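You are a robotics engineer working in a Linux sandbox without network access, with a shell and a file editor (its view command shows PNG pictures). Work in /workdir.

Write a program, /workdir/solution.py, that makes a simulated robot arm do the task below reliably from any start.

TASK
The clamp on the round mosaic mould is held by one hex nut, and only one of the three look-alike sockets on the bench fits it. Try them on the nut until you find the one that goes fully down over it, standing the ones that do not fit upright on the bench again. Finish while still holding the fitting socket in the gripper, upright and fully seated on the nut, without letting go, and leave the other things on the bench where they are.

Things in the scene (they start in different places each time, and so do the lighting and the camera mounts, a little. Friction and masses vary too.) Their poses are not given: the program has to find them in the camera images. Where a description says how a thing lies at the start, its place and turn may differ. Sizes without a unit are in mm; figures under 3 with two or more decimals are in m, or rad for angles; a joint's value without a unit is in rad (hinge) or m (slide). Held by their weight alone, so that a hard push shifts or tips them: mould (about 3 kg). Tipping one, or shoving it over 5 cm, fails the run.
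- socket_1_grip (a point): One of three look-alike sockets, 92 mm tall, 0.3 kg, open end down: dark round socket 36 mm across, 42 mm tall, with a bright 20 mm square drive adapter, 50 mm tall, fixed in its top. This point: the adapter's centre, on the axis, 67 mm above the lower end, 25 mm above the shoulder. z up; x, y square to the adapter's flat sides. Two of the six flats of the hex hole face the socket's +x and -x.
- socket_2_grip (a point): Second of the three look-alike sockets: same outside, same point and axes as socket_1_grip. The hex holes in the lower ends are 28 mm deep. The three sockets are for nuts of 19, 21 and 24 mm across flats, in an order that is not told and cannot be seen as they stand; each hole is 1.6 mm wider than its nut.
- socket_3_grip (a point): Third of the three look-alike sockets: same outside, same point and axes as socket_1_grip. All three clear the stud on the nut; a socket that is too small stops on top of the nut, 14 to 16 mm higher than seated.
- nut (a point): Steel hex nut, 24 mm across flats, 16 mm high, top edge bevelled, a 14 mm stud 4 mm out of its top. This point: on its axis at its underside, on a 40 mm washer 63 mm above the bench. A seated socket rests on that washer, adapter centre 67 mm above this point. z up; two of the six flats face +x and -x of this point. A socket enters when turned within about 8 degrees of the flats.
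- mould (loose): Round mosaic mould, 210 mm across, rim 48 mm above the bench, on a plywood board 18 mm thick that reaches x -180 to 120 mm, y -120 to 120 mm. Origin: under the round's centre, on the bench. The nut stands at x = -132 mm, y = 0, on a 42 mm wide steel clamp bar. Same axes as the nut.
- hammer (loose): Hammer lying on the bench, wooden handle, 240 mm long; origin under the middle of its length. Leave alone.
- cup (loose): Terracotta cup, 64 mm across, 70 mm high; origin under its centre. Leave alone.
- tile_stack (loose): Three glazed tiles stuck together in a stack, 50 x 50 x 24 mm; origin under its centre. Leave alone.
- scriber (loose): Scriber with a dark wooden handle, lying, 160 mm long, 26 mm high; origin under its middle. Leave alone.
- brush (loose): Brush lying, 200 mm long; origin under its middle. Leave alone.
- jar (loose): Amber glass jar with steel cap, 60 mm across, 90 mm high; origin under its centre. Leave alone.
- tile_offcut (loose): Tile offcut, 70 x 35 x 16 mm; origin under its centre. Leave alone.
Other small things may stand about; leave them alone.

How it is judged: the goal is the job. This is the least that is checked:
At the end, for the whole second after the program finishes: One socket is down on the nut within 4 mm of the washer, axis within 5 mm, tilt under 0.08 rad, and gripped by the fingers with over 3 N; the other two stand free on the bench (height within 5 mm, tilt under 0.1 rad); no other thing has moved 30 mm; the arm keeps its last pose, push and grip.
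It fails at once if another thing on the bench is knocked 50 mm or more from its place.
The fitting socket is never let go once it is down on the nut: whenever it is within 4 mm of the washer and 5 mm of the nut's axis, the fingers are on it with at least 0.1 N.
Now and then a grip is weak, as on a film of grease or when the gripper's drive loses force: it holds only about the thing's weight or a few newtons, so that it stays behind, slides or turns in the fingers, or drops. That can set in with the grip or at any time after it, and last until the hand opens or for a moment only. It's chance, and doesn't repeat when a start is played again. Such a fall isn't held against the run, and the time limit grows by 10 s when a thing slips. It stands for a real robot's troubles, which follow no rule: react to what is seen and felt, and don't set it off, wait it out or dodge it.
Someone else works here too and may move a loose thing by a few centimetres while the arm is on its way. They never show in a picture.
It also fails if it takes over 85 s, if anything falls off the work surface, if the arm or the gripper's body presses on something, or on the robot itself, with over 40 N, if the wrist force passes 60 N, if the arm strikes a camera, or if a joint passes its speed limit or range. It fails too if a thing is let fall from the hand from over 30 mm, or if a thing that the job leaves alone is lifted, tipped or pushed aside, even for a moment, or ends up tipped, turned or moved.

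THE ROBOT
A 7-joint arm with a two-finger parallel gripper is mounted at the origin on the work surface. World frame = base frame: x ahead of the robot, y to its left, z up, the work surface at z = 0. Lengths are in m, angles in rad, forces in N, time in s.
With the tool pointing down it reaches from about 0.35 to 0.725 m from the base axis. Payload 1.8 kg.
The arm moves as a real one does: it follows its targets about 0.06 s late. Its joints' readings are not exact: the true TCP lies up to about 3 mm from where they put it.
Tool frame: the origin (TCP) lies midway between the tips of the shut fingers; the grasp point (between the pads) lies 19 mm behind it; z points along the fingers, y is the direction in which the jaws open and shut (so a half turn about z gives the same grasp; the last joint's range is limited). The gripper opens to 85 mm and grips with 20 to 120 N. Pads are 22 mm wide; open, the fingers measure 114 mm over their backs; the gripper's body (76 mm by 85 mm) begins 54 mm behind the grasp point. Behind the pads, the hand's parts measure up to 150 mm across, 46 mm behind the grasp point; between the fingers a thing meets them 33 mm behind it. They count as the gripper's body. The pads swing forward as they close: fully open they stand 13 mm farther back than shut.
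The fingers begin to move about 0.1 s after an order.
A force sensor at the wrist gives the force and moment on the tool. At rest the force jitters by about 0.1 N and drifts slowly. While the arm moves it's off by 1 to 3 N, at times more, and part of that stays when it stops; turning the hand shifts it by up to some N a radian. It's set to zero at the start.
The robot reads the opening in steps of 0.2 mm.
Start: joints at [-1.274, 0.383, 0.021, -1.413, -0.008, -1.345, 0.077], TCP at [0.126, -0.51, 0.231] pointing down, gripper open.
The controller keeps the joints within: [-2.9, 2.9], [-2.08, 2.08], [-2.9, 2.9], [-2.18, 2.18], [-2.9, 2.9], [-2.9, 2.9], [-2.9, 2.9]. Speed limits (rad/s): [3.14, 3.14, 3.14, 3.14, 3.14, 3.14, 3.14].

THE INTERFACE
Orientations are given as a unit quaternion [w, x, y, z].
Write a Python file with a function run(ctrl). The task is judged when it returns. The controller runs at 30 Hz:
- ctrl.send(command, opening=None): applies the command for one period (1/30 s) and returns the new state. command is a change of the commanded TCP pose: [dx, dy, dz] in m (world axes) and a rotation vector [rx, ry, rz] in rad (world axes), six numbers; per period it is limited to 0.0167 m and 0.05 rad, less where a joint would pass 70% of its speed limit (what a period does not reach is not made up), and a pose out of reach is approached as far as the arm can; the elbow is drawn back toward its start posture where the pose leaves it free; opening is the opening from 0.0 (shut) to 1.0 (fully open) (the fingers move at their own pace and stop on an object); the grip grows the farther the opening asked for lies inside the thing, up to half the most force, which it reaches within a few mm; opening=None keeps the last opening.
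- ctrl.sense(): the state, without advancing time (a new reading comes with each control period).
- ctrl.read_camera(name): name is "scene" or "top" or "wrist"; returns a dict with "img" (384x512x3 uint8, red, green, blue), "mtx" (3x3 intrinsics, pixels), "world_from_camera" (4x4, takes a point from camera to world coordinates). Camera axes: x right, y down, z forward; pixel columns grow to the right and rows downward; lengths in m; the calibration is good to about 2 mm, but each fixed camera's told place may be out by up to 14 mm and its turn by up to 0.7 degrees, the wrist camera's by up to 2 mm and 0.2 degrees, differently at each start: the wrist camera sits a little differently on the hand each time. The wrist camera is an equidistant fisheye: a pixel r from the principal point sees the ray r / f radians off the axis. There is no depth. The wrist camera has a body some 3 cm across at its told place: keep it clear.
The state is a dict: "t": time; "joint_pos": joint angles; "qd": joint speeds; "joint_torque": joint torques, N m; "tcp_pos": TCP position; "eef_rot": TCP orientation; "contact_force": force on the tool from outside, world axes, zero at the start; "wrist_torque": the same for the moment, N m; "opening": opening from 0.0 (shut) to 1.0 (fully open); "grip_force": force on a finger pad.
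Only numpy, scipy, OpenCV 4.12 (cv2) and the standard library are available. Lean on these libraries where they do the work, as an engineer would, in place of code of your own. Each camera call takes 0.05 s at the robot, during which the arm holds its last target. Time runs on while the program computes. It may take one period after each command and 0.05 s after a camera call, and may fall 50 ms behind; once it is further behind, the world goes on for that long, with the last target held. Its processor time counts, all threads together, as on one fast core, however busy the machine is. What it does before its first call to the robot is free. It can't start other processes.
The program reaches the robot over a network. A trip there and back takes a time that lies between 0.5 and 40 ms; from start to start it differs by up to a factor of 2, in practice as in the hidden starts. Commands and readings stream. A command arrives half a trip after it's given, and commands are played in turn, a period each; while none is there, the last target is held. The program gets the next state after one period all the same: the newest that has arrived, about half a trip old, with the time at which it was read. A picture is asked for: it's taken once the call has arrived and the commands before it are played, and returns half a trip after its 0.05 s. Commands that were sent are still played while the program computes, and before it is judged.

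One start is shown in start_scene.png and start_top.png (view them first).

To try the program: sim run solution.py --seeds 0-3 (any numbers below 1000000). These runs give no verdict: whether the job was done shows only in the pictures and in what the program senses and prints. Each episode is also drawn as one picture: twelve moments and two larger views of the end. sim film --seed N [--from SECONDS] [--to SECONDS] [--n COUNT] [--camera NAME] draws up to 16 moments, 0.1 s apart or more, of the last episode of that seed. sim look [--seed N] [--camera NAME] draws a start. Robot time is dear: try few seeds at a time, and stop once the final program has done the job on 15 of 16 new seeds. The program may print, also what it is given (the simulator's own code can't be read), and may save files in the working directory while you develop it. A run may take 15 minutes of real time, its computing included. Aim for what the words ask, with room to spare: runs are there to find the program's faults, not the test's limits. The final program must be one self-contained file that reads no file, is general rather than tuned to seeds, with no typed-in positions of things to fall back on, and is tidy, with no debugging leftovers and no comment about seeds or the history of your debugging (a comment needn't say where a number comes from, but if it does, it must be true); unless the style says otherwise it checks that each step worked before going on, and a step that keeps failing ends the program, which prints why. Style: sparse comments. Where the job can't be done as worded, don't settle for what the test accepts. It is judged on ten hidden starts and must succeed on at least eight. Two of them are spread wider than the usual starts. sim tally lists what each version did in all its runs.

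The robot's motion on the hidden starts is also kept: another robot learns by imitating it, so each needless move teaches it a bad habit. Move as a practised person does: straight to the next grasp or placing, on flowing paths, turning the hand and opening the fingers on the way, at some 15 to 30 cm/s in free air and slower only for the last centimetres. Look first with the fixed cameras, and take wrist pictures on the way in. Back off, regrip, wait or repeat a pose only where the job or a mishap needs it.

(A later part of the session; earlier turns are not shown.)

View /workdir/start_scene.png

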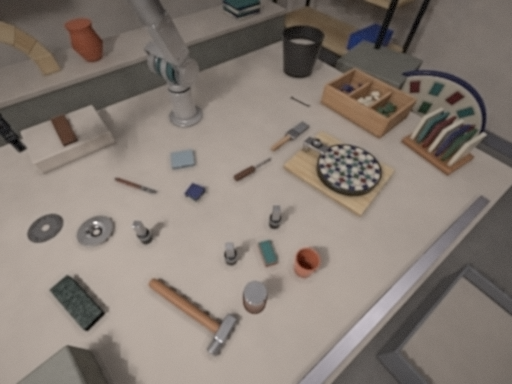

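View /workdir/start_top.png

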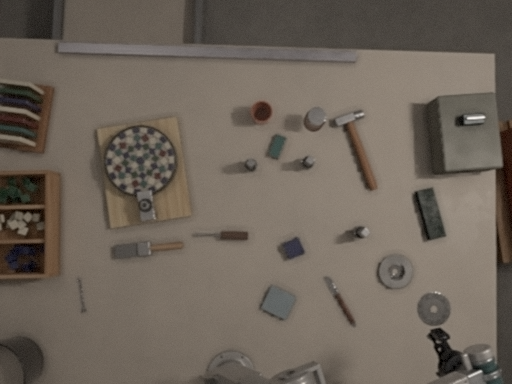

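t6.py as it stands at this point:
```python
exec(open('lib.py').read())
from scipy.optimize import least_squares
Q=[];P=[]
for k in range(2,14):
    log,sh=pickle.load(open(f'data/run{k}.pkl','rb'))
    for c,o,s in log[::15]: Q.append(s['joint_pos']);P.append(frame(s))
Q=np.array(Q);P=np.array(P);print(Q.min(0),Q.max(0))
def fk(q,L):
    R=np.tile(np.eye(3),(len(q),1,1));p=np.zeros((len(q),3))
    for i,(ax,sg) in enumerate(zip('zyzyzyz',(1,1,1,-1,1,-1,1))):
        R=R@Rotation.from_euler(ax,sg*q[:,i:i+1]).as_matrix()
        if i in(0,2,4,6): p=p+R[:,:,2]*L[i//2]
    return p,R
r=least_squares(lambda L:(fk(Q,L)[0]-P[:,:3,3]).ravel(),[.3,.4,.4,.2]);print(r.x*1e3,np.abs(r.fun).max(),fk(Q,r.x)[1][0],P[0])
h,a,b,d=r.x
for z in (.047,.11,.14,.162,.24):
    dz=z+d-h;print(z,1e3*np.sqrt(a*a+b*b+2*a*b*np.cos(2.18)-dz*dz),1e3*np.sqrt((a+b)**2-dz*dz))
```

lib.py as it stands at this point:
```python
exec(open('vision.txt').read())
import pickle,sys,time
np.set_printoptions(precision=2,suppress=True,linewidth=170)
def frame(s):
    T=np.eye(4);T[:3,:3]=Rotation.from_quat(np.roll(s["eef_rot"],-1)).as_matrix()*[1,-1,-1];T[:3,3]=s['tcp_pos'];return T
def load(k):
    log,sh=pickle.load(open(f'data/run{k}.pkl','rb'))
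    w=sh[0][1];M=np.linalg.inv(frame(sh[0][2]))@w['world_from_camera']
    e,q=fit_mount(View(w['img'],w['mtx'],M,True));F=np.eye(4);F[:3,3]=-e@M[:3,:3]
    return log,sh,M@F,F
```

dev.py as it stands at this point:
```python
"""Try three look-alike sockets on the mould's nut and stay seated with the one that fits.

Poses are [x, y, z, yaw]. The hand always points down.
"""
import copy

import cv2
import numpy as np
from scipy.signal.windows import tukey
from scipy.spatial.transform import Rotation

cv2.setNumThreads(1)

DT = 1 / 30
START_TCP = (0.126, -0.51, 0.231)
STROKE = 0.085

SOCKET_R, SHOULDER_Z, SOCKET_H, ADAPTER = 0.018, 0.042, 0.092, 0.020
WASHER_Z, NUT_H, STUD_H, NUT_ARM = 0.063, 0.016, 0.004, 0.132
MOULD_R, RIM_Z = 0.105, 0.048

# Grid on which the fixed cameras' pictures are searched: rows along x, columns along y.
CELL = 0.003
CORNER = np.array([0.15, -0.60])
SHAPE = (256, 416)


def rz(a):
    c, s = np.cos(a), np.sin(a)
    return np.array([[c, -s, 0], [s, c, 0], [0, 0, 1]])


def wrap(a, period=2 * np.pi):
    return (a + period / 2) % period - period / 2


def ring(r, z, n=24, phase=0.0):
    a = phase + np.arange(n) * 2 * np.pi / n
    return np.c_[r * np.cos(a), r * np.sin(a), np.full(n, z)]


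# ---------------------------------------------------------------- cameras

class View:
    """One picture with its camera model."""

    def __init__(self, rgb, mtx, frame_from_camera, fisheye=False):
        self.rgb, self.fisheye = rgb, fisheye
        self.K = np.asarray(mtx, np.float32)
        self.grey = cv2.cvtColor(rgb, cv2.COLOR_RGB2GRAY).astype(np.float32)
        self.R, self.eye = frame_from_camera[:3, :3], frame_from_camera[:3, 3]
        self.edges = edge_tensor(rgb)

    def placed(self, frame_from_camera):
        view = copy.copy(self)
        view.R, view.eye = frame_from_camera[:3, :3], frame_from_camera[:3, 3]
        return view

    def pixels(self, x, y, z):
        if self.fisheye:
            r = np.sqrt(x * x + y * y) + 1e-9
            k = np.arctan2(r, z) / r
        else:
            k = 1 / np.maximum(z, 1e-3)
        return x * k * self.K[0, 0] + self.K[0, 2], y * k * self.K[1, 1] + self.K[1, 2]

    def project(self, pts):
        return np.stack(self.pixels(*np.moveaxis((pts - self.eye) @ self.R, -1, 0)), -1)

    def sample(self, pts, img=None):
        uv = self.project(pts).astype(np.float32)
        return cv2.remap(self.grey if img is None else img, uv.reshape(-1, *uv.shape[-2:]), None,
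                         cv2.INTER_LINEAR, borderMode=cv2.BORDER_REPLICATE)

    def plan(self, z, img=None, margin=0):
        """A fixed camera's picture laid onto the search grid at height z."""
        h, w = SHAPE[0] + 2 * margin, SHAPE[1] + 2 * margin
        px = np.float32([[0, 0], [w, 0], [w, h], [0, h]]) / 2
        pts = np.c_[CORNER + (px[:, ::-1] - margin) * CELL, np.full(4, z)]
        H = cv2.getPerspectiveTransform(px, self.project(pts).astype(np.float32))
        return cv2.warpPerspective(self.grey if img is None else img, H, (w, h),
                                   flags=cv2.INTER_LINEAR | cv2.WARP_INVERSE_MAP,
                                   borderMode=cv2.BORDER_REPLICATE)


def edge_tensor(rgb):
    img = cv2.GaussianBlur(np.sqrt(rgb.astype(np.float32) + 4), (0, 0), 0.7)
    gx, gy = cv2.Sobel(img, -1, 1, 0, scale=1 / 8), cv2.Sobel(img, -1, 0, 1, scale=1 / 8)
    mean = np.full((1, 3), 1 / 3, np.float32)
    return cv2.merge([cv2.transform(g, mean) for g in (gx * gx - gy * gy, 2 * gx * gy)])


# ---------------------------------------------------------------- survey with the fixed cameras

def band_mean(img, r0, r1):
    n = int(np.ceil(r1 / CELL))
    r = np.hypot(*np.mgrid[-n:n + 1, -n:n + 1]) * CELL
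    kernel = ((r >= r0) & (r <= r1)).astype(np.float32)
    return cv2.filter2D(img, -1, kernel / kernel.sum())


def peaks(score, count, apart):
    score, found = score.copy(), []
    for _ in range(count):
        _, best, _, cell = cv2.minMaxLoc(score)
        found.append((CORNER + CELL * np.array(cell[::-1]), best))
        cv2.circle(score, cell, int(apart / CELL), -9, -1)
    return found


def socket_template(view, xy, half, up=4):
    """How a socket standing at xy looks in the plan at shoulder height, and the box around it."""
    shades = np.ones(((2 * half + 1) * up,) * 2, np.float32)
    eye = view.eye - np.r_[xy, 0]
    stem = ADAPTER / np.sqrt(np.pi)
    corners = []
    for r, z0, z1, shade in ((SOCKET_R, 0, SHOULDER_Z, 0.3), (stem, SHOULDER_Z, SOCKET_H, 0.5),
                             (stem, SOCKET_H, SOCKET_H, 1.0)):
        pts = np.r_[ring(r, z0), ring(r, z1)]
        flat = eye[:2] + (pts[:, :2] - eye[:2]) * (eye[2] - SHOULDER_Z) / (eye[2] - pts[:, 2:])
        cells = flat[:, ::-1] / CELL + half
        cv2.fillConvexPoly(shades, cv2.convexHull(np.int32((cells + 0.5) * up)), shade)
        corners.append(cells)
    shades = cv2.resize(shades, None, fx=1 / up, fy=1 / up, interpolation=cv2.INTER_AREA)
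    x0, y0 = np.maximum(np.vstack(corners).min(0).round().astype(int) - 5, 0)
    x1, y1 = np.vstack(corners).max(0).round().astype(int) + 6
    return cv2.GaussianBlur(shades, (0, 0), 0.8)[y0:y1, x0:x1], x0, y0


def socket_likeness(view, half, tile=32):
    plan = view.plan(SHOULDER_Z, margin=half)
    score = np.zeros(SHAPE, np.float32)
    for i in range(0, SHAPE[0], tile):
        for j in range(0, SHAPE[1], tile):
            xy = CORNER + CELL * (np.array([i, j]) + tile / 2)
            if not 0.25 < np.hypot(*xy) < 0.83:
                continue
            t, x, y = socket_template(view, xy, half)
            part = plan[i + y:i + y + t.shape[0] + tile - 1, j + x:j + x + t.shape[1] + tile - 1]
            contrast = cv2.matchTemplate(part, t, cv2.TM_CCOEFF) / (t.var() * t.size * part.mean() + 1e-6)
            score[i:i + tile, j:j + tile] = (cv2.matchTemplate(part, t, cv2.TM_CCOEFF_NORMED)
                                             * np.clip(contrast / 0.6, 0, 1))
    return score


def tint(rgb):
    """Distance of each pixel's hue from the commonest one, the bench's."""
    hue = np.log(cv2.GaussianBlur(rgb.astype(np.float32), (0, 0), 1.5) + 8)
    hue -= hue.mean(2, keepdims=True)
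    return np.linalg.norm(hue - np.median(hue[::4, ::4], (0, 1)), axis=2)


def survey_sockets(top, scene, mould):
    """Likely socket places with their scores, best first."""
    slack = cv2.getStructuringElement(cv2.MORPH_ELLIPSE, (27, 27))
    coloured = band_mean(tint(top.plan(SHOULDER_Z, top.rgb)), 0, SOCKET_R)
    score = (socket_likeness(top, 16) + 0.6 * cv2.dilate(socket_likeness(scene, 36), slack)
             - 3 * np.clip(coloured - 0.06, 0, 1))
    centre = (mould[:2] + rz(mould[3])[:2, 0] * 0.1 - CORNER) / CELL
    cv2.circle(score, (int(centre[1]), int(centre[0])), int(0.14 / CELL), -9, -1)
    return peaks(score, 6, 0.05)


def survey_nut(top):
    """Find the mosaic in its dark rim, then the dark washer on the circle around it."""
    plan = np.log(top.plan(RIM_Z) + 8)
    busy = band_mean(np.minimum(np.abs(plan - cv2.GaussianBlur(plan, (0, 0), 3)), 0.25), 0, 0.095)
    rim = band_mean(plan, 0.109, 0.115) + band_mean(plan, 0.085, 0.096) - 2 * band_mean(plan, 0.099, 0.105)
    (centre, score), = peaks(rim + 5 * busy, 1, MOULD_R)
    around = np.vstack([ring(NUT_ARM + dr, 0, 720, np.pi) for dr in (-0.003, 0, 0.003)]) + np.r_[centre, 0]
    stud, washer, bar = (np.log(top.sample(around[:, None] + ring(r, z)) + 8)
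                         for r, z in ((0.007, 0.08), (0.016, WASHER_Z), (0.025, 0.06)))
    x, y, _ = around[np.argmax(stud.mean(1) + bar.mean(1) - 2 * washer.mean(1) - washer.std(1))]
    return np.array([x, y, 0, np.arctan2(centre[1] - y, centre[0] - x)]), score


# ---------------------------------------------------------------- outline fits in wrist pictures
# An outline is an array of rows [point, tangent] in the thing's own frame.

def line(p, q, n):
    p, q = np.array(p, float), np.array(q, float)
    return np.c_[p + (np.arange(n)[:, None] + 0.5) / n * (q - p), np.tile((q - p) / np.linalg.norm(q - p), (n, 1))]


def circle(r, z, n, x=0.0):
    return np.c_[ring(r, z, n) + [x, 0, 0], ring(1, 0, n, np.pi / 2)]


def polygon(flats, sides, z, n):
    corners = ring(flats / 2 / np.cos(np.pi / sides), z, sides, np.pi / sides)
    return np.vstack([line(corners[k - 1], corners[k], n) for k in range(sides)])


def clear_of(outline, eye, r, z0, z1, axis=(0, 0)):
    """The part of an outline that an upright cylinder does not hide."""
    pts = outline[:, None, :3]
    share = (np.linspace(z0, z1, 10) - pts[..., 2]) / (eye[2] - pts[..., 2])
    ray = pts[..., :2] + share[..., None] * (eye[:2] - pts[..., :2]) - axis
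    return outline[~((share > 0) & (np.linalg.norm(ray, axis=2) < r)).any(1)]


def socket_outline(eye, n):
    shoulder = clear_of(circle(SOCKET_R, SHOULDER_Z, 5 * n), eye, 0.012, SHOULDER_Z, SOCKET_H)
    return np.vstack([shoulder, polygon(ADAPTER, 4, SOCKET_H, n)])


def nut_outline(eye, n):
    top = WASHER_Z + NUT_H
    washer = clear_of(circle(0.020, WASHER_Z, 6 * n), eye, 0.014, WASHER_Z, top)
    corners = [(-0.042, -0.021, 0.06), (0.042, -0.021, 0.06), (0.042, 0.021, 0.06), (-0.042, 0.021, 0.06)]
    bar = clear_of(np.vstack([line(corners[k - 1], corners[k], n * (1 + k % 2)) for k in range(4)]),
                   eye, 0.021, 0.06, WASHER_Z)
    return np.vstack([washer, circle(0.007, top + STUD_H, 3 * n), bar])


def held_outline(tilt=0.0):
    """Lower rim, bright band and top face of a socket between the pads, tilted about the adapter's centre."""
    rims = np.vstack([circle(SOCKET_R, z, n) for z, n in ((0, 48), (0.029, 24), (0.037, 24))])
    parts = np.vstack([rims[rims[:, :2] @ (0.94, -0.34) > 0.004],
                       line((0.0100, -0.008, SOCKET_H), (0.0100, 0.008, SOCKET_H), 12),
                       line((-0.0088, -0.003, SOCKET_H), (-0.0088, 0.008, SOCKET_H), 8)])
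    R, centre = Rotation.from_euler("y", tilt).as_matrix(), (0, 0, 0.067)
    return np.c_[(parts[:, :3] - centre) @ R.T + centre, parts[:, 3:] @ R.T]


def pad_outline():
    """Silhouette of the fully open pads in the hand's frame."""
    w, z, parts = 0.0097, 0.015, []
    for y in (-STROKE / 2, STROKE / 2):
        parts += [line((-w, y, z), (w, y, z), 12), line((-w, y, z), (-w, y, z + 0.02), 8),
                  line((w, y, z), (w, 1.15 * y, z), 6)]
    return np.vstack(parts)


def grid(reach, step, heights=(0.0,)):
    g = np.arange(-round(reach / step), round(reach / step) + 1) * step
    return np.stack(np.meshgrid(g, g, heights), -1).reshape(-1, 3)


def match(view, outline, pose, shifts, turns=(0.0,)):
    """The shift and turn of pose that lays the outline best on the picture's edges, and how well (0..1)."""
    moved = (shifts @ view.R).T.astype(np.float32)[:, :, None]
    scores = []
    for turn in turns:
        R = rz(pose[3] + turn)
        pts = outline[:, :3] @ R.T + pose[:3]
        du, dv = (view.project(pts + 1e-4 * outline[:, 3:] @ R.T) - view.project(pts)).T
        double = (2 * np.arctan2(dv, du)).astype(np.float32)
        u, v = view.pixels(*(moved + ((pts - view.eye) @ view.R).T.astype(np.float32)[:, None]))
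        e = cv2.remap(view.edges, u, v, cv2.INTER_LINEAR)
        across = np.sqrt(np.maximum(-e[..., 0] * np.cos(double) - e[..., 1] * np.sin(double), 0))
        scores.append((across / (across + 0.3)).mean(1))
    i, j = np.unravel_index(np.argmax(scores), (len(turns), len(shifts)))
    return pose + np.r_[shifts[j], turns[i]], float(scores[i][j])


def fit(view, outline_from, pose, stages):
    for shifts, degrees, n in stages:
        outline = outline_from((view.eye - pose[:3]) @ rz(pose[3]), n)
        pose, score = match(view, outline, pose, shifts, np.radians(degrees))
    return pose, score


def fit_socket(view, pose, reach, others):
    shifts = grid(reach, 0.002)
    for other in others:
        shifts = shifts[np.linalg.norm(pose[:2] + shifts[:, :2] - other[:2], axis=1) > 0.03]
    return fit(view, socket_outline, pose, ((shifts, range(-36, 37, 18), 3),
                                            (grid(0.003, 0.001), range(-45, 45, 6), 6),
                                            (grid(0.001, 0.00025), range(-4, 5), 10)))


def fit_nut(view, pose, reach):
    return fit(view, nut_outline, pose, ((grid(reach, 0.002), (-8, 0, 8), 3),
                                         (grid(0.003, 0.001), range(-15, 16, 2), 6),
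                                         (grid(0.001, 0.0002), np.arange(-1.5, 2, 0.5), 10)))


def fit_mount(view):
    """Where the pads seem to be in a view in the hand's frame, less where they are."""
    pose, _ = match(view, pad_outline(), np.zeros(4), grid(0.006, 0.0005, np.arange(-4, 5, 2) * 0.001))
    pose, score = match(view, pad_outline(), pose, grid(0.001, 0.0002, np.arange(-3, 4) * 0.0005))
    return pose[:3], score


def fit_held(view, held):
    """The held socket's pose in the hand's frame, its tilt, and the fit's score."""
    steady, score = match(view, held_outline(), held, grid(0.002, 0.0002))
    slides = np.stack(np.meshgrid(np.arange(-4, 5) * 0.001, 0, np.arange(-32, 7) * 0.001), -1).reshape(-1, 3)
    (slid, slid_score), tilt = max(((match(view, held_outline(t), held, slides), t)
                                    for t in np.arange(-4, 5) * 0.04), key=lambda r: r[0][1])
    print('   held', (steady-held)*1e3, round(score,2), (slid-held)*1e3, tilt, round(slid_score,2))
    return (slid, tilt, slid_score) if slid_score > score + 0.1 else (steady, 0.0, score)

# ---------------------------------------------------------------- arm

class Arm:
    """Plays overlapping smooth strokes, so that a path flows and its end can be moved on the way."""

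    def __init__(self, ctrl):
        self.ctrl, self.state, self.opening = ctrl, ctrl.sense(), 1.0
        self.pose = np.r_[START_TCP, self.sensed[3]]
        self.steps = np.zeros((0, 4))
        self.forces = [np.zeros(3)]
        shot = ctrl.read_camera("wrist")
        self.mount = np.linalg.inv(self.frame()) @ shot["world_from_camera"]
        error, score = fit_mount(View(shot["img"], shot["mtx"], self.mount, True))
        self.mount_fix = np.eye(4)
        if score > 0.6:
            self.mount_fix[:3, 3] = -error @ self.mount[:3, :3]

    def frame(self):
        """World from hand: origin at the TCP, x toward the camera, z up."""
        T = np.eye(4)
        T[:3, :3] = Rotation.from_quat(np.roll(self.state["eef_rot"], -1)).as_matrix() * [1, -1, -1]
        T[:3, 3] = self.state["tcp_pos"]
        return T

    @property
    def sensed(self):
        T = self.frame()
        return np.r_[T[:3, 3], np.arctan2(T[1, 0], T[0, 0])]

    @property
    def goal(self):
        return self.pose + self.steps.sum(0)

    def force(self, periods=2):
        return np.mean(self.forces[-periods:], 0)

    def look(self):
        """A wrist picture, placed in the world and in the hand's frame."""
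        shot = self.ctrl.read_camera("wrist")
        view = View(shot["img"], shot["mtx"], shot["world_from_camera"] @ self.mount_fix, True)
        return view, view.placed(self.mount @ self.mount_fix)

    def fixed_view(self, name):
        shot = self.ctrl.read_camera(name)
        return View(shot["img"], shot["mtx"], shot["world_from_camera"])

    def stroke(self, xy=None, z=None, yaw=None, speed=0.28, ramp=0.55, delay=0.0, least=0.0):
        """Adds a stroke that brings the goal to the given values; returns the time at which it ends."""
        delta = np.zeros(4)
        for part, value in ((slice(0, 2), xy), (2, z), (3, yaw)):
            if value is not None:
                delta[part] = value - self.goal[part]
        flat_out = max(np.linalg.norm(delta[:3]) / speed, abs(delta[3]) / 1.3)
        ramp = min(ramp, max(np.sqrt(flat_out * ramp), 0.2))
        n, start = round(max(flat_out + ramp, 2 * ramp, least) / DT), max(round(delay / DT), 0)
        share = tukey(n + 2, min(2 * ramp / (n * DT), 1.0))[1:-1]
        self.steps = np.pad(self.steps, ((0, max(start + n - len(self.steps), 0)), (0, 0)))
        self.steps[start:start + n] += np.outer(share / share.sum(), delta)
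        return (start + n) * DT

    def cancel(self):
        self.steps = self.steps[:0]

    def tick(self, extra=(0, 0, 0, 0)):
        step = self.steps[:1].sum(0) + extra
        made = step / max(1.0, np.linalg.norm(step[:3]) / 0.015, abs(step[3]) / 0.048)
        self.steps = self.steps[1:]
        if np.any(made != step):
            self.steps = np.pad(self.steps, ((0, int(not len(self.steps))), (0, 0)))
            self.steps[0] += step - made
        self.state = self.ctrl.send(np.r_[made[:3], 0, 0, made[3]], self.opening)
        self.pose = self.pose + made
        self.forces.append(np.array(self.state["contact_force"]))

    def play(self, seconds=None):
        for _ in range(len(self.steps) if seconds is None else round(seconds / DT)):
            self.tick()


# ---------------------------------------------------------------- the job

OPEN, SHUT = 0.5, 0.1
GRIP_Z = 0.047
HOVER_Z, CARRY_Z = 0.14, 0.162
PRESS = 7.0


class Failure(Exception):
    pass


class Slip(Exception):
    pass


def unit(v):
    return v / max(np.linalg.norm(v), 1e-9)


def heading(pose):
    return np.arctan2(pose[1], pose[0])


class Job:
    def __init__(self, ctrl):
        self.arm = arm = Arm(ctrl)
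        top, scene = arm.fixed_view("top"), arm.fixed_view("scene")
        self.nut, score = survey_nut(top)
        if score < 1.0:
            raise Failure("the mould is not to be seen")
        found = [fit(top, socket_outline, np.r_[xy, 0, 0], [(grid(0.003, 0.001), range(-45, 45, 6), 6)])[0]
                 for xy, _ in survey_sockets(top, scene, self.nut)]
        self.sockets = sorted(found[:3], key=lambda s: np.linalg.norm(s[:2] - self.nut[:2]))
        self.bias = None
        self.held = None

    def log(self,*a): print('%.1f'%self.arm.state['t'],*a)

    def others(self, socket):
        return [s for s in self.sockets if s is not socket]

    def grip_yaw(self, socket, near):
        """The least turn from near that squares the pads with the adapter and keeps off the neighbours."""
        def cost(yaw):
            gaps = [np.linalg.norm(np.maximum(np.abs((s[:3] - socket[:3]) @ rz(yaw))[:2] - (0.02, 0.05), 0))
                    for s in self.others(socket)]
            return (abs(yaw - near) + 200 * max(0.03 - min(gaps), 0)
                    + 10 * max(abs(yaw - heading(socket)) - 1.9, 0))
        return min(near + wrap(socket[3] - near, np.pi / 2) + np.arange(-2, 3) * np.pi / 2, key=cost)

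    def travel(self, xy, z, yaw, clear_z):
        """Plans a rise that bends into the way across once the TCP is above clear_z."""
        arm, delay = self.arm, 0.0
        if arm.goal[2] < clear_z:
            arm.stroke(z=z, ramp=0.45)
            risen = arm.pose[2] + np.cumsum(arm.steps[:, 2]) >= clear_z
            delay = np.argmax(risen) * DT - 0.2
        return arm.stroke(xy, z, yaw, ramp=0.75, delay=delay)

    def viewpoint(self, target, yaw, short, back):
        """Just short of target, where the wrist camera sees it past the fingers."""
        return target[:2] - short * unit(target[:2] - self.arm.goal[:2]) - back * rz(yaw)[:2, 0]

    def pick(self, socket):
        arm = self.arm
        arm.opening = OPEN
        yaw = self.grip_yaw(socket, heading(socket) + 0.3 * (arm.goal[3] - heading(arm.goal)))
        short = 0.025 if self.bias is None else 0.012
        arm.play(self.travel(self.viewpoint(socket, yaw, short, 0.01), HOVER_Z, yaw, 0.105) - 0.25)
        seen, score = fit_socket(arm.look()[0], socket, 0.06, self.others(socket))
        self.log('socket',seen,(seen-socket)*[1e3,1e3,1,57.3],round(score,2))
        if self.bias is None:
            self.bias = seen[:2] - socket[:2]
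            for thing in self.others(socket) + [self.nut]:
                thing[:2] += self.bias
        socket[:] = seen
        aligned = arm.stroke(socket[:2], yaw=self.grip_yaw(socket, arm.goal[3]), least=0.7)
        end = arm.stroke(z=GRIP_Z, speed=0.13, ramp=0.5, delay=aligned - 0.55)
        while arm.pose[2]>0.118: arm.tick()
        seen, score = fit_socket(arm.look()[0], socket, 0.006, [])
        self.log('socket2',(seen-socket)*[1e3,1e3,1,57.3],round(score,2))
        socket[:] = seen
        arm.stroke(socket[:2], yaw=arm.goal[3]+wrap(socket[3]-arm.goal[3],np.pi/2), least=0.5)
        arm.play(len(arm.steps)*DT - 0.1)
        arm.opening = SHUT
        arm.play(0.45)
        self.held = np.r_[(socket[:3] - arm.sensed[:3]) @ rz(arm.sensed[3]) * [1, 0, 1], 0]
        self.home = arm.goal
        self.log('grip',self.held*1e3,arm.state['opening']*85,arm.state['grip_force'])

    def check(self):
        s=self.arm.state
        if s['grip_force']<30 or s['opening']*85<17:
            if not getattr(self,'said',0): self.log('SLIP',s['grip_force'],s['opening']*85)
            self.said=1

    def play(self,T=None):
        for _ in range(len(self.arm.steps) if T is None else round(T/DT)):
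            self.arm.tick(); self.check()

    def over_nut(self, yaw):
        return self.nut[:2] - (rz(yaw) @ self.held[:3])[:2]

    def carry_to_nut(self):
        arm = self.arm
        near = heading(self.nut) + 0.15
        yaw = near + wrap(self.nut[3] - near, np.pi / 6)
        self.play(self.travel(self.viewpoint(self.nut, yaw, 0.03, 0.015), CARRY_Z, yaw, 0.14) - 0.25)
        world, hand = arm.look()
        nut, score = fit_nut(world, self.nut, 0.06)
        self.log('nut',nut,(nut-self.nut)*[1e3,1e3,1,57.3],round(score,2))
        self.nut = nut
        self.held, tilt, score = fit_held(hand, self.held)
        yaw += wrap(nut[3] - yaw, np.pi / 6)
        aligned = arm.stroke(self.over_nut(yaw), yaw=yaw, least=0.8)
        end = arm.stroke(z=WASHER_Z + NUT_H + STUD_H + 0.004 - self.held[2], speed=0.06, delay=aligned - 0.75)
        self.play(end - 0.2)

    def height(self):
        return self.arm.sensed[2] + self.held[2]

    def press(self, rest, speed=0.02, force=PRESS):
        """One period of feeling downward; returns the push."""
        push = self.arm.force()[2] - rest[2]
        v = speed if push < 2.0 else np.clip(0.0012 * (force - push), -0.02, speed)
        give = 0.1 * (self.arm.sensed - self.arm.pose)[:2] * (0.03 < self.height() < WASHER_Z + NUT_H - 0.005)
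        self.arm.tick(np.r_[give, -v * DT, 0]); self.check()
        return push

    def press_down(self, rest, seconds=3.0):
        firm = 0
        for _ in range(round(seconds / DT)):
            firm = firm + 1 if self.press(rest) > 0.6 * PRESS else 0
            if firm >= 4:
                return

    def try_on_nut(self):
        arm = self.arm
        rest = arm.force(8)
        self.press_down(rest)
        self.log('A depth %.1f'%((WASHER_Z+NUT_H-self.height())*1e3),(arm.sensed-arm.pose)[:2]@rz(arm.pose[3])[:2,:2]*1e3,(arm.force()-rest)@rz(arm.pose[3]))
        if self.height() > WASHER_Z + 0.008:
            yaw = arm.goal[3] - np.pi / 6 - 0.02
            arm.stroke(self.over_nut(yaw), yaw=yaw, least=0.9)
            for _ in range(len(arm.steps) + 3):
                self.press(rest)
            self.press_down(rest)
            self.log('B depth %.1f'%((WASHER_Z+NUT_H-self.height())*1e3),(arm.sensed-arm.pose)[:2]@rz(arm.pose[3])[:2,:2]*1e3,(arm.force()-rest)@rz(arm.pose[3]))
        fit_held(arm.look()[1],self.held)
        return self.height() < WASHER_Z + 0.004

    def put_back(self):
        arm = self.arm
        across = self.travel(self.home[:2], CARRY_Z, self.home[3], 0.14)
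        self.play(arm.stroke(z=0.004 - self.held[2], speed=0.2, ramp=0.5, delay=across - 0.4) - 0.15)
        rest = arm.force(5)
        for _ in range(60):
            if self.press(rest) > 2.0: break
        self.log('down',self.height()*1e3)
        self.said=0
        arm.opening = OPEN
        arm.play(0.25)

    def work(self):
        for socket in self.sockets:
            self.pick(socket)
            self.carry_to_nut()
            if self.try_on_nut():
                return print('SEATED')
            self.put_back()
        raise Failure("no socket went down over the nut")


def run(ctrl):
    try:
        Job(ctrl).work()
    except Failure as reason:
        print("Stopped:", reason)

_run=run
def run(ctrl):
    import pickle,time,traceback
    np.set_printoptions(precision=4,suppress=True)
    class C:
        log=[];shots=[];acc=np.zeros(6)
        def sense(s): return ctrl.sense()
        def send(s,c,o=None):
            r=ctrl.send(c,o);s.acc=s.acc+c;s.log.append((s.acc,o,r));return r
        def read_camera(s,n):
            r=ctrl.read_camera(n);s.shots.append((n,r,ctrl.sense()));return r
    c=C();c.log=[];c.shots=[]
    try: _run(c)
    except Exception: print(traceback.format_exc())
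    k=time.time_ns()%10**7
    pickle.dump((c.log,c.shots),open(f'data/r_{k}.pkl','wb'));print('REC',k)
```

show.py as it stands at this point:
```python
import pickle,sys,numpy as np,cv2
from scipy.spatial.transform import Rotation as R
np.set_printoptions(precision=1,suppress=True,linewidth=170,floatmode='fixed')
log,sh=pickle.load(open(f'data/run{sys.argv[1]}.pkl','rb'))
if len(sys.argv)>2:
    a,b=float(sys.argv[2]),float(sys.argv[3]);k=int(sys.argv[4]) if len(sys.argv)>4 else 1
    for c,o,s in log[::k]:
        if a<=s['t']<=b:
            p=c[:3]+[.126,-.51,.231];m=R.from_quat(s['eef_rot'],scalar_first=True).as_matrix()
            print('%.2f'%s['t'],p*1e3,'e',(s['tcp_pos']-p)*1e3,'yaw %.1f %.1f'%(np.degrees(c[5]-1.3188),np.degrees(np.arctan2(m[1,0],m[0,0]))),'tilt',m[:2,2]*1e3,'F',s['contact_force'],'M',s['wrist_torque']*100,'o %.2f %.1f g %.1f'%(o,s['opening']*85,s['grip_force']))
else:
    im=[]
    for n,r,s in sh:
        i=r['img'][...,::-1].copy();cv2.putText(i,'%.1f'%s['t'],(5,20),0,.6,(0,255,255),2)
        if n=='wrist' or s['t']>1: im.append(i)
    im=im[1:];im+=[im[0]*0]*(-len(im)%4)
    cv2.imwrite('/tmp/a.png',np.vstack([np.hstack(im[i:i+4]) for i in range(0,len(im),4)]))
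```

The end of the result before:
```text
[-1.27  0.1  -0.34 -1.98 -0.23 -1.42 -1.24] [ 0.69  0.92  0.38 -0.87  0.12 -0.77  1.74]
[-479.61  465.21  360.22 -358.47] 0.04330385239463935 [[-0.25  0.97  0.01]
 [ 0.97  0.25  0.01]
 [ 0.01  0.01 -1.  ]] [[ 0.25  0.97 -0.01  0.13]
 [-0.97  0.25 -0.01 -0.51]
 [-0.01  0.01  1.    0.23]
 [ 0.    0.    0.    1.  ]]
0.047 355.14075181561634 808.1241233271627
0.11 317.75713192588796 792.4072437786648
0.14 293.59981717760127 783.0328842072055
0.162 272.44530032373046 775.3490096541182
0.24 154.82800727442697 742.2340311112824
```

```bash
cd /workdir; cat >> t6.py <<'E'
def fk2(q,x):
    R=np.tile(np.eye(3),(len(q),1,1));p=np.zeros((len(q),3))
    for i,(ax,sg) in enumerate(zip('zyzyzyz',(1,1,1,-1,1,-1,1))):
        R=R@Rotation.from_euler(ax,sg*q[:,i:i+1]).as_matrix()
        if i in(0,2,4,6): p=p+R[:,:,2]*x[i//2]
        if i==2: p=p+R[:,:,0]*x[4]
        if i==3: p=p+R[:,:,0]*x[5]
        if i==5: p=p+R[:,:,0]*x[6]
        if i==4: p=p+R[:,:,1]*x[7]
        if i==0: p=p+R[:,:,1]*x[8]
    return p,R
r=least_squares(lambda L:np.r_[(fk2(Q,L)[0]-P[:,:3,3]).ravel(),1e-3*(L-[.3,.4,.4,.3,0,0,0,0,0])],[.3,.4,.4,.2,0,0,0,0,0]);print(r.x*1e3,np.abs(r.fun).max())
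rr=np.hypot(P[:,0,3],P[:,1,3])
for i in np.argsort(rr)[[0,1,2,5,10,-10,-5,-1]]: print(rr[i]*1e3,P[i,2,3]*1e3,Q[i])
E
python t6.py | tail -9
```

```text
[212.61 437.91 364.77 308.8   -3.49   0.4   -6.59 -86.31  49.54] 0.010342557046345818
386.7056245016348 179.8095311026996 [-0.77  0.1   0.15 -1.93 -0.02 -1.11  0.42]
390.18401939815936 157.99563309996873 [-0.51  0.12  0.26 -1.98 -0.04 -1.04  0.66]
390.2505876798818 183.16872893187912 [-0.8   0.1   0.19 -1.92 -0.02 -1.12  0.05]
395.22992847783763 162.32660164242856 [-0.36  0.16  0.02 -1.91 -0.   -1.07  0.19]
407.11210052820195 161.47388361411993 [-0.56  0.15  0.3  -1.93 -0.05 -1.06  0.01]
681.0174410238657 47.24488575457669 [-0.31  0.89 -0.07 -1.06  0.05 -1.19  0.36]
686.1854438125539 141.51304565046232 [-0.52  0.85 -0.11 -0.9   0.09 -1.4   1.13]
692.344310613548 89.18093353183818 [-0.54  0.9  -0.13 -0.95  0.11 -1.3   1.7 ]
```

```bash
cd /workdir; python - <<'E'
s=open('vision.txt').read()
s=s.replace("from scipy.signal.windows import tukey\n","from scipy.optimize import linear_sum_assignment\nfrom scipy.signal.windows import tukey\nfrom scipy.spatial.distance import cdist\n")
s=s.replace("MOULD_R, RIM_Z = 0.105, 0.048\n","NUT_TOP = WASHER_Z + NUT_H\nMOULD_R, RIM_Z, BOARD_Z = 0.105, 0.048, 0.018\nJAR_R, JAR_H = 0.030, 0.090\n")
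s=s.replace('''    def pixels(self''','''    def without_hand(self):
        """The wrist view with no edges where the half-open gripper is in the picture."""
        view = copy.copy(self)
        view.edges = self.edges.copy()
        view.edges[236:, :166] = view.edges[236:, 242:] = view.edges[322:] = 0
        return view

    def pixels(self''')
s=s.replace('''    top = WASHER_Z + NUT_H
    washer = clear_of(circle(0.020, WASHER_Z, 6 * n), eye, 0.014, WASHER_Z, top)''','''    washer = clear_of(circle(0.020, WASHER_Z, 6 * n), eye, 0.014, WASHER_Z, NUT_TOP)''').replace("top + STUD_H","NUT_TOP + STUD_H")
s=s.replace("def circle(r, z, n, x=0.0):\n    return np.c_[ring(r, z, n) + [x, 0, 0],","def circle(r, z, n):\n    return np.c_[ring(r, z, n),")
s=s.replace("def clear_of(outline, eye, r, z0, z1, axis=(0, 0)):","def clear_of(outline, eye, r, z0, z1):").replace("pts[..., :2]) - axis","pts[..., :2])").replace("that an upright cylinder does not hide","that a cylinder on the thing's axis does not hide")
s=s.replace("def fit_socket(view, pose, reach, others):","def fit_socket(view, pose, reach, taken=()):").replace("""    for other in others:
        shifts = shifts[np.linalg.norm(pose[:2] + shifts[:, :2] - other[:2], axis=1) > 0.03]
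""","""    for other in taken:
        shifts = shifts[np.linalg.norm(pose[:2] + shifts[:, :2] - other[:2], axis=1) > 0.025]
""")
s=s.replace("held, grid(0.002, 0.0002))","held, grid(0.0016, 0.0002))")
import re
s=re.sub(r"    print\('   held'.*\n","",s)
open('vision.txt','w').write(s)
s=open('motion.txt').read()
s=s.replace('''    def cancel(self):
        self.steps = self.steps[:0]
''','''    def keep_in_reach(self):
        """Bows the planned path outward if it cuts too close to the base."""
        path = self.pose[:2] + np.cumsum(self.steps[:, :2], 0)
        r = np.linalg.norm(path, axis=1)
        i = np.argmin(r)
        if r[i] < min(MIN_REACH, r[0], r[-1]):
            bow = np.sin(np.interp(np.arange(len(r) + 1), (0, i + 0.5, len(r)), (0, np.pi / 2, np.pi))) ** 2
            self.steps[:, :2] += np.outer(np.diff(bow), path[i] / r[i] * (min(MIN_REACH, r[0], r[-1]) - r[i]))

    def brake(self, periods=8):
        self.steps = self.steps[:1].sum(0) * np.linspace(1, 0, periods + 2)[1:-1, None]

    def recoil(self):
        """Drops the plan and takes the target back to just above where the hand has come to."""
        self.steps = np.array([[0, 0, self.sensed[2] + 0.002 - self.pose[2], 0]])
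''')
s=s[:s.index("    def play(self")].rstrip()+"\n"
s=s.replace('''    def force(self, periods=2):
        return np.mean(self.forces[-periods:], 0)
''','''    @property
    def left(self):
        return len(self.steps) * DT

    @property
    def gap(self):
        return self.state["opening"] * STROKE

    def upward(self, periods=2, ago=0):
        """Mean upward force on the hand over some periods."""
        return np.mean(self.forces[max(len(self.forces) - ago - periods, 0):][:periods])
''').replace("self.forces = [np.zeros(3)]","self.forces = [0.0]").replace('np.array(self.state["contact_force"])','self.state["contact_force"][2]')
open('motion.txt','w').write(s)
s=open('vision.txt').read().replace("STROKE = 0.085\n","STROKE = 0.085\nMIN_REACH = 0.37\n");open('vision.txt','w').write(s)
E
cat > job.txt <<'E'


# ---------------------------------------------------------------- the job

OPEN, SHUT = 0.5, 0.1
GRIP_Z, CHECK_Z, HOVER_Z, CARRY_Z, SEARCH_Z = 0.047, 0.118, 0.14, 0.162, 0.24
FIRM_GRIP, PRESS, BUMP = 42.0, 7.0, 7.0
SEEN = 0.45


class Failure(Exception):
    pass


class Slip(Exception):
    pass


class Thing:
    def __init__(self, pose, radius=0.0):
        self.pose, self.radius = pose, radius
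        self.home = None
        self.seen = self.tried = False


def heading(pose):
    return np.arctan2(pose[1], pose[0])


def apart(a, b):
    return np.linalg.norm(a[:2] - b[:2])


class Job:
    def __init__(self, ctrl):
        self.arm = Arm(ctrl)
        self.held = None    # pose of the gripped socket in the hand's frame
        self.weak = False
        self.survey()

    def say(self, text):
        print(f"{self.arm.state['t']:5.1f} s  {text}")

    # ------------------------------------------------------------ finding things

    def survey(self):
        for _ in range(3):
            top, scene = self.arm.fixed_view("top"), self.arm.fixed_view("scene")
            nut, score = survey_nut(top)
            if score > 1.0:
                break
        else:
            raise Failure("the mould is not to be seen")
        self.nut = Thing(nut)
        turns = [(grid(0.003, 0.001), range(-45, 45, 6), 6)]
        found = [Thing(fit(top, socket_outline, np.r_[xy, 0, 0], turns)[0], 0.014)
                 for xy, _ in survey_sockets(top, scene, nut)]
        self.sockets, self.spares = sorted(found[:3], key=lambda s: apart(s.pose, nut)), found[3:]
        around = grid(0.1, 0.003)
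        around = around[np.linalg.norm(around, axis=1) > 0.055]
        pots = [match(top, circle(JAR_R, JAR_H, 32), s.pose, around) for s in self.sockets]
        self.pots = [Thing(pose, JAR_R) for pose, score in pots if score > 0.6]

    def carry_over(self, shift):
        """Passes the top camera's error, as the wrist camera shows it, on to the things not yet seen."""
        for thing in self.sockets + self.spares + self.pots + [self.nut]:
            if not thing.seen:
                thing.pose[:2] += shift

    def spot(self, socket, reach):
        """Looks for a socket and its near neighbours; True if the socket itself is seen."""
        view = self.arm.look()[0].without_hand()
        near = [s for s in self.sockets if s is not socket and apart(s.pose, socket.pose) < 0.12] + [socket]
        found = []
        for s in near:
            pose, score = fit_socket(view, s.pose, reach if s is socket else 0.034, found)
            if score > SEEN:
                found.append(pose)
        if not found:
            return False
        first = not any(s.seen for s in self.sockets)
        cost = cdist(np.array(found)[:, :2], [s.pose[:2] for s in near], "sqeuclidean")
        pairs = [(near[j], found[i]) for i, j in zip(*linear_sum_assignment(cost))]
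        shift = np.mean([pose[:2] - s.pose[:2] for s, pose in pairs], 0)
        for s, pose in pairs:
            s.pose, s.seen = pose, True
        if first:
            self.carry_over(shift)
        return any(s is socket for s, _ in pairs)

    def support(self, xy):
        """Height of what a socket would stand on at xy."""
        x, y = (xy[:2] - self.nut.pose[:2]) @ rz(self.nut.pose[3])[:2, :2]
        if np.hypot(x, y) < 0.008:
            return NUT_TOP
        if np.hypot(x - NUT_ARM, y) < MOULD_R:
            return RIM_Z
        return BOARD_Z if -0.18 < x - NUT_ARM < 0.12 and abs(y) < 0.12 else 0.0

    def find_dropped(self, socket):
        arm = self.arm
        arm.opening, where = OPEN, arm.sensed
        self.play(arm.stroke(z=max(arm.goal[2], 0.19)) + 0.2)
        view = arm.look()[0].without_hand()
        taken = [s.pose for s in self.sockets if s is not socket]
        heights = {self.support(xy) for xy in where[:2] + grid(0.08, 0.004)[:, :2]}
        fits = [fit_socket(view, np.r_[where[:2], z, 0], 0.08, taken) for z in heights]
        fits = [(score, pose) for pose, score in fits if score > SEEN and pose[2] == self.support(pose)]
        if not fits:
            raise Failure("a socket dropped and does not stand any more")
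        socket.pose = max(fits, key=lambda f: f[0])[1]

    # ------------------------------------------------------------ moving, with an eye on grip and force

    def step(self, extra=(0, 0, 0, 0)):
        self.arm.tick(extra)
        if self.held is None:
            return
        if self.arm.gap < 0.014:
            self.held = None
            raise Slip("the socket has left the fingers")
        if self.arm.state["grip_force"] < FIRM_GRIP and not self.weak:
            self.weak = True
            raise Slip("the grip has gone weak")

    def play(self, seconds):
        for _ in range(round(seconds / DT)):
            self.step()

    def descend(self, seconds):
        """Plays on; False if the hand ran into something."""
        for _ in range(round(seconds / DT)):
            self.step()
            if self.arm.upward(1) - self.arm.upward(8, ago=4) > BUMP:
                self.arm.recoil()
                self.play(0.2)
                return False
        return True

    def travel(self, xy, z, yaw, clear_z, ramp=0.45):
        """Plans a rise that bends into the way across as the TCP passes clear_z."""
        arm, delay = self.arm, 0.0
        if arm.goal[2] < clear_z:
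            arm.stroke(z=z, speed=0.06 if self.weak else 0.28, ramp=ramp)
            delay = np.argmax(arm.pose[2] + np.cumsum(arm.steps[:, 2]) >= clear_z) * DT - 0.2
        end = arm.stroke(xy, z, yaw, ramp=0.75, delay=delay)
        arm.keep_in_reach()
        return end

    def viewpoint(self, target, yaw, short, back):
        """Just short of target, where the wrist camera sees it past the fingers."""
        way = target[:2] - self.arm.goal[:2]
        return target[:2] - way * min(short / (np.linalg.norm(way) + 1e-9), 1) - back * rz(yaw)[:2, 0]

    def over(self, target, yaw):
        """Where the TCP must be for the held socket to be over target."""
        return target[:2] - (rz(yaw) @ self.held[:3])[:2]

    def grip_yaw(self, socket, near):
        """The least turn from near that squares the pads with the adapter and keeps off tall neighbours."""
        def cost(yaw):
            gap = min(np.linalg.norm(np.maximum(np.abs((t.pose - socket.pose)[:3] @ rz(yaw))[:2] - (0.02, 0.05), 0))
                      - t.radius for t in self.sockets + self.pots if t is not socket)
            return abs(yaw - near) + 200 * max(0.015 - gap, 0) + 10 * max(abs(yaw - heading(socket.pose)) - 1.9, 0)
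        return min(near + wrap(socket.pose[3] - near, np.pi / 2) + np.arange(-2, 3) * np.pi / 2, key=cost)

    # ------------------------------------------------------------ picking up and standing down

    def approach(self, socket):
        arm = self.arm
        for _ in range(3):
            base = max(socket.pose[2], self.support(arm.goal))
            yaw = heading(socket.pose) + 0.3 * (arm.goal[3] - heading(arm.goal))
            yaw = self.grip_yaw(socket, arm.goal[3] if apart(socket.pose, arm.goal) < 0.03 else yaw)
            short = 0.012 if any(s.seen for s in self.sockets) else 0.025
            xy = self.viewpoint(socket.pose, yaw, short, 0.01)
            self.play(self.travel(xy, base + HOVER_Z, yaw, base + 0.105) - 0.25)
            if self.spot(socket, 0.06):
                return
            self.say("the socket is not where it was expected; looking from higher up")
            self.play(arm.stroke(z=SEARCH_Z))
            if self.spot(socket, 0.1):
                arm.stroke(z=socket.pose[2] + HOVER_Z)
                return
            if not socket.seen and self.spares:
                socket.pose = self.spares.pop(0).pose
        raise Failure("a socket cannot be found")

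    def reach_down(self, socket):
        """Brings the open fingers around the adapter; False if it had moved or something is in the way."""
        arm, base = self.arm, socket.pose[2]
        aligned = arm.stroke(socket.pose[:2], yaw=self.grip_yaw(socket, arm.goal[3]), least=0.7)
        arm.stroke(z=base + GRIP_Z, speed=0.15, ramp=0.5, delay=max(aligned, arm.left) - 0.5)
        while arm.pose[2] > base + CHECK_Z:
            self.step()
        pose, score = fit_socket(arm.look()[0].without_hand(), socket.pose, 0.008)
        if score < SEEN or apart(pose, socket.pose) > 0.006:
            arm.brake(4)
            return False
        socket.pose = pose
        arm.stroke(pose[:2], yaw=arm.goal[3] + wrap(pose[3] - arm.goal[3], np.pi / 2), least=0.5)
        return self.descend(arm.left - 0.1)

    def close(self, socket):
        arm = self.arm
        arm.opening, firm = SHUT, 0
        for _ in range(20):
            self.step()
            firm = firm + 1 if arm.state["grip_force"] > FIRM_GRIP and abs(arm.gap - ADAPTER) < 0.002 else 0
            if firm == 3:
                self.held = np.r_[(socket.pose - arm.sensed)[:3] @ rz(arm.sensed[3]) * (1, 0, 1), 0]
                return True
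        self.release()
        return False

    def release(self):
        self.held, self.weak, self.arm.opening = None, False, OPEN
        for _ in range(20):
            self.step()
            if self.arm.gap > 0.03:
                return
        raise Failure("the fingers do not open")

    def pick(self, socket):
        self.arm.opening = OPEN
        for _ in range(4):
            self.approach(socket)
            if self.reach_down(socket) and (self.close(socket) or self.close(socket)):
                if socket.pose[2] == 0:
                    socket.home = np.r_[socket.pose[:3], self.arm.goal[3]]
                return
            self.say("the pick did not work; looking again")
        raise Failure("a socket cannot be gripped")

    def stand(self, socket, place, slow_from=0.004, delay=0.0):
        """Lowers the held socket until it rests on place, and lets go."""
        arm = self.arm
        arm.stroke(z=min(place[2] + slow_from - self.held[2], arm.goal[2]), speed=0.08 if self.weak else 0.2,
                   ramp=0.6, delay=delay)
        if self.descend(arm.left - 0.15):
            rest = arm.upward(5)
            while self.press(rest, 0.025) < 2.0:
                if self.height() < place[2] - 0.008:
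                    if self.weak:
                        break
                    raise Failure("the socket finds nothing to stand on")
        if self.height() > place[2] + 0.006 and not self.weak:
            self.held = fit_held(arm.look()[1], self.held)[0]
            if self.height() > place[2] + 0.012:
                raise Failure("something lies where the socket should stand")
        arm.steps = arm.steps[:0]
        socket.pose = np.r_[place[:3], arm.goal[3]]
        self.release()

    def put_back(self, socket, slid=False):
        arm = self.arm
        socket.pose = socket.home.copy()
        yaw = socket.home[3]
        xy = self.over(socket.home, yaw)
        if apart(xy, arm.goal) < 0.01:
            across = arm.stroke(xy, yaw=yaw)
        else:
            across = self.travel(xy, CARRY_Z + 0.02 * slid, yaw, 0.14 + 0.02 * slid)
        self.stand(socket, socket.home, 0.035 if slid else 0.004, across - (0.1 if slid else 0.4))

    # ------------------------------------------------------------ at the nut

    def height(self):
        """Of the held socket's lower end."""
        return self.arm.sensed[2] + self.held[2]

    def depth(self):
        return NUT_TOP - self.height()

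    def check_held(self, view):
        held, tilt, score = fit_held(view, self.held)
        moved = abs(held[2] - self.held[2]) > 0.004 or abs(tilt) > 0.06
        if moved or score < 0.35:
            self.held[2] = held[2]
            raise Slip("the socket has moved in the fingers")
        return held

    def carry_to_nut(self):
        arm, nut = self.arm, self.nut
        yaw = heading(nut.pose) + 0.15
        yaw += wrap(nut.pose[3] - yaw, np.pi / 6)
        self.play(self.travel(self.viewpoint(nut.pose, yaw, 0.03, 0.015), CARRY_Z, yaw, 0.14) - 0.25)
        for back in (0.0, 0.045, 0.07):
            if back:
                self.say("the nut is not in clear view; looking from farther back")
                self.play(arm.stroke(nut.pose[:2] - back * rz(yaw)[:2, 0], z=CARRY_Z + back / 2))
            world, hand = arm.look()
            pose, score = fit_nut(world, nut.pose, 0.06 + back / 2)
            if score > 0.52:
                break
        else:
            raise Failure("the nut cannot be found")
        shift, first = pose[:2] - nut.pose[:2], not nut.seen
        nut.pose, nut.seen = pose, True
        if first:
            self.carry_over(shift)
        self.held = self.check_held(hand)
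        yaw += wrap(pose[3] - yaw, np.pi / 6)
        aligned = arm.stroke(self.over(pose, yaw), yaw=yaw, least=0.8)
        arm.stroke(z=NUT_TOP + STUD_H + 0.004 - self.held[2], speed=0.06, delay=aligned - 0.75)
        if not self.descend(arm.left - 0.2):
            raise Slip("the socket met the nut too early")

    def press(self, rest, speed=0.02, give=0.0):
        """One period of feeling downward, yielding sideways by a share of the hand's deflection."""
        arm = self.arm
        push = arm.upward() - rest
        v = speed if push < 2.0 else np.clip(0.0012 * (PRESS - push), -0.02, 0.02)
        self.step(np.r_[give * (arm.sensed - arm.pose)[:2], -v * DT, 0])
        return push

    def press_on_nut(self, rest):
        inside = self.depth() > 0.005
        return self.press(rest, 0.025 if inside else 0.02, 0.1 * inside)

    def press_home(self, rest):
        firm = 0
        for _ in range(120):
            firm = firm + 1 if self.press_on_nut(rest) > 0.6 * PRESS else 0
            if firm == 4:
                return
            if self.depth() > NUT_H + 0.009:
                break
        raise Slip("the socket does not come to rest on the nut")

    def twist(self, rest, angle):
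        arm = self.arm
        yaw = arm.goal[3] + angle
        arm.stroke(self.over(self.nut.pose, yaw), yaw=yaw, least=0.9)
        for _ in range(len(arm.steps) + 3):
            self.press_on_nut(rest)
        self.press_home(rest)

    def rub(self, rest):
        """A small circle under pressure, in case the hole is a little off the nut."""
        arm = self.arm
        centre = arm.goal[:2]
        for k, offset in enumerate([*ring(0.0035, 0, 8)[:, :2], 0]):
            arm.stroke(centre + offset, delay=0.17 * k)
        while len(arm.steps) and self.depth() < 0.005:
            self.press_on_nut(rest)
        arm.steps = arm.steps[:0]
        self.press_home(rest)

    def try_on_nut(self, thorough):
        """Presses the socket on in both ways its hexagon can lie to the square; True if it is seated."""
        arm = self.arm
        rest = arm.upward(8)
        for _ in range(45):
            if self.depth() > -0.0025 and apart(arm.sensed, arm.goal) < 0.0013 or arm.upward() - rest > 2.0:
                break
            self.press(rest, 0.02 if self.depth() < -0.0035 else 0.003)
        self.press_home(rest)
        off_centre = apart(arm.sensed, arm.goal) > 0.0018
        turn = np.pi / 6 + 0.02
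        moves = [lambda: self.twist(rest, -turn)]
        if thorough:
            moves += [lambda: self.rub(rest), lambda: self.twist(rest, turn), lambda: self.rub(rest)]
        elif off_centre:
            moves += [lambda: self.twist(rest, turn)]
        for move in moves:
            if self.depth() < 0.012:
                move()
        if self.depth() >= 0.012:
            return True
        self.check_held(arm.look()[1])
        if not -0.0025 < self.depth() < 0.0045:
            raise Slip("the socket stops at an odd height")
        return False

    # ------------------------------------------------------------ the whole

    def recover(self, socket):
        """After a slip: get the socket standing free again, and know where."""
        arm = self.arm
        try:
            if self.held is not None:
                self.weak = True
                arm.brake()
                on_nut = apart(arm.goal, self.nut.pose) < 0.008
                if on_nut and socket.tried:
                    arm.stroke(self.over(self.nut.pose, arm.goal[3]))
                    return self.stand(socket, np.r_[self.nut.pose[:2], NUT_TOP], 0.02)
                return self.put_back(socket, slid=True)
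        except Slip as slip:
            self.say(slip)
        arm.brake()
        self.weak = False
        self.find_dropped(socket)

    def trial(self, socket, thorough):
        """True if the socket is now seated, False once it is back on the bench."""
        socket.tried = False
        for _ in range(4):
            try:
                self.pick(socket)
                if not socket.tried:
                    self.carry_to_nut()
                    if self.try_on_nut(thorough):
                        return True
                    socket.tried = True
                    self.say("this socket does not go down over the nut")
                self.put_back(socket)
                return False
            except Slip as slip:
                self.say(slip)
                self.recover(socket)
                if socket.tried and socket.pose[2] == 0:
                    return False
        raise Failure("a socket keeps slipping")

    def work(self):
        for n, socket in enumerate(self.sockets * 2):
            if self.arm.state["t"] > 76:
                raise Failure("no time is left for another socket")
            if self.trial(socket, thorough=n >= 2):
                return self.say(f"seated {1000 * self.depth():.1f} mm down over the nut, "
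                                f"gripped with {self.arm.state['grip_force']:.0f} N")
        raise Failure("no socket goes down over the nut")


def run(ctrl):
    try:
        Job(ctrl).work()
    except Failure as reason:
        print("Stopped:", reason)
E
cat > t7.py <<'E'
exec(open('lib.py').read())
ims=[]
for k in range(2,14):
    log,sh,M,F=load(k)
    V=lambda d:View(d['img'],d['mtx'],d['world_from_camera'])
    top,sc=V(sh[1][1]),V(sh[2][1]);n,q=survey_nut(top);c=survey_sockets(top,sc,n)
    around=grid(.1,.003);around=around[np.linalg.norm(around,axis=1)>.055]
    pots=[match(top,circle(JAR_R,JAR_H,32),np.r_[xy,0,0],around) for xy,_ in c[:3]]
    print(k,round(q,2),[round(x[1],2) for x in c],[round(p[1],2) for p in pots])
    im=top.rgb[...,::-1].copy()
    for p,q in pots:
        u=top.project(p[:3]+[0,0,.09]).astype(int);cv2.circle(im,tuple(u),12,(0,255,0));cv2.putText(im,'%.2f'%q,tuple(u+12),0,.4,(0,255,255))
    ims.append(im[60:300,180:450])
    for n,w,s in sh[3:5]:
        v=View(w['img'],w['mtx'],w['world_from_camera']@F,True).without_hand()
        if s['opening']>.4: print('   ',fit_socket(v,np.r_[s['tcp_pos'][:2],0,0],.06)[1])
cv2.imwrite('/tmp/a.png',np.vstack([np.hstack(ims[i:i+4]) for i in (0,4,8)]))
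E
python t7.py
```

View /tmp/a.png

```text
2 1.42 [1.33, 1.31, 1.21, 0.93, 0.88, 0.88] [0.47, 0.66, 0.66]
    0.5873504281044006
3 1.48 [1.34, 1.28, 1.25, 0.9, 0.89, 0.87] [0.3, 0.33, 0.61]
    0.5905933380126953
4 1.45 [1.37, 1.35, 1.24, 0.98, 0.94, 0.91] [0.28, 0.39, 0.62]
    0.6739978194236755
5 1.59 [1.27, 1.25, 1.1, 0.9, 0.89, 0.88] [0.41, 0.64, 0.32]
    0.5994362235069275
6 1.4 [1.32, 1.31, 1.29, 0.82, 0.82, 0.76] [0.58, 0.3, 0.58]
    0.5881803631782532
    0.5781822204589844
7 1.52 [1.33, 1.33, 1.28, 0.96, 0.94, 0.9] [0.5, 0.32, 0.48]
    0.5909360647201538
    0.6076968908309937
8 1.55 [1.34, 1.29, 1.18, 0.94, 0.87, 0.81] [0.19, 0.21, 0.7]
    0.5616012215614319
    0.593760073184967
9 1.52 [1.36, 1.34, 1.29, 0.95, 0.93, 0.88] [0.2, 0.6, 0.62]
    0.5198511481285095
    0.5740463137626648
10 1.35 [1.22, 1.18, 1.14, 0.95, 0.9, 0.86] [0.63, 0.62, 0.62]
    0.5958671569824219
    0.6154455542564392
11 1.51 [1.39, 1.32, 1.29, 0.95, 0.95, 0.94] [0.21, 0.38, 0.7]
    0.5710477828979492
    0.5631842613220215
12 1.56 [1.3, 1.27, 1.21, 0.98, 0.89, 0.88] [0.49, 0.22, 0.48]
    0.5869707465171814
    0.6265432238578796
13 1.16 [1.36, 1.31, 1.2, 0.95, 0.95, 0.9] [0.32, 0.4, 0.64]
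    0.5821985602378845
    0.6277890205383301
```

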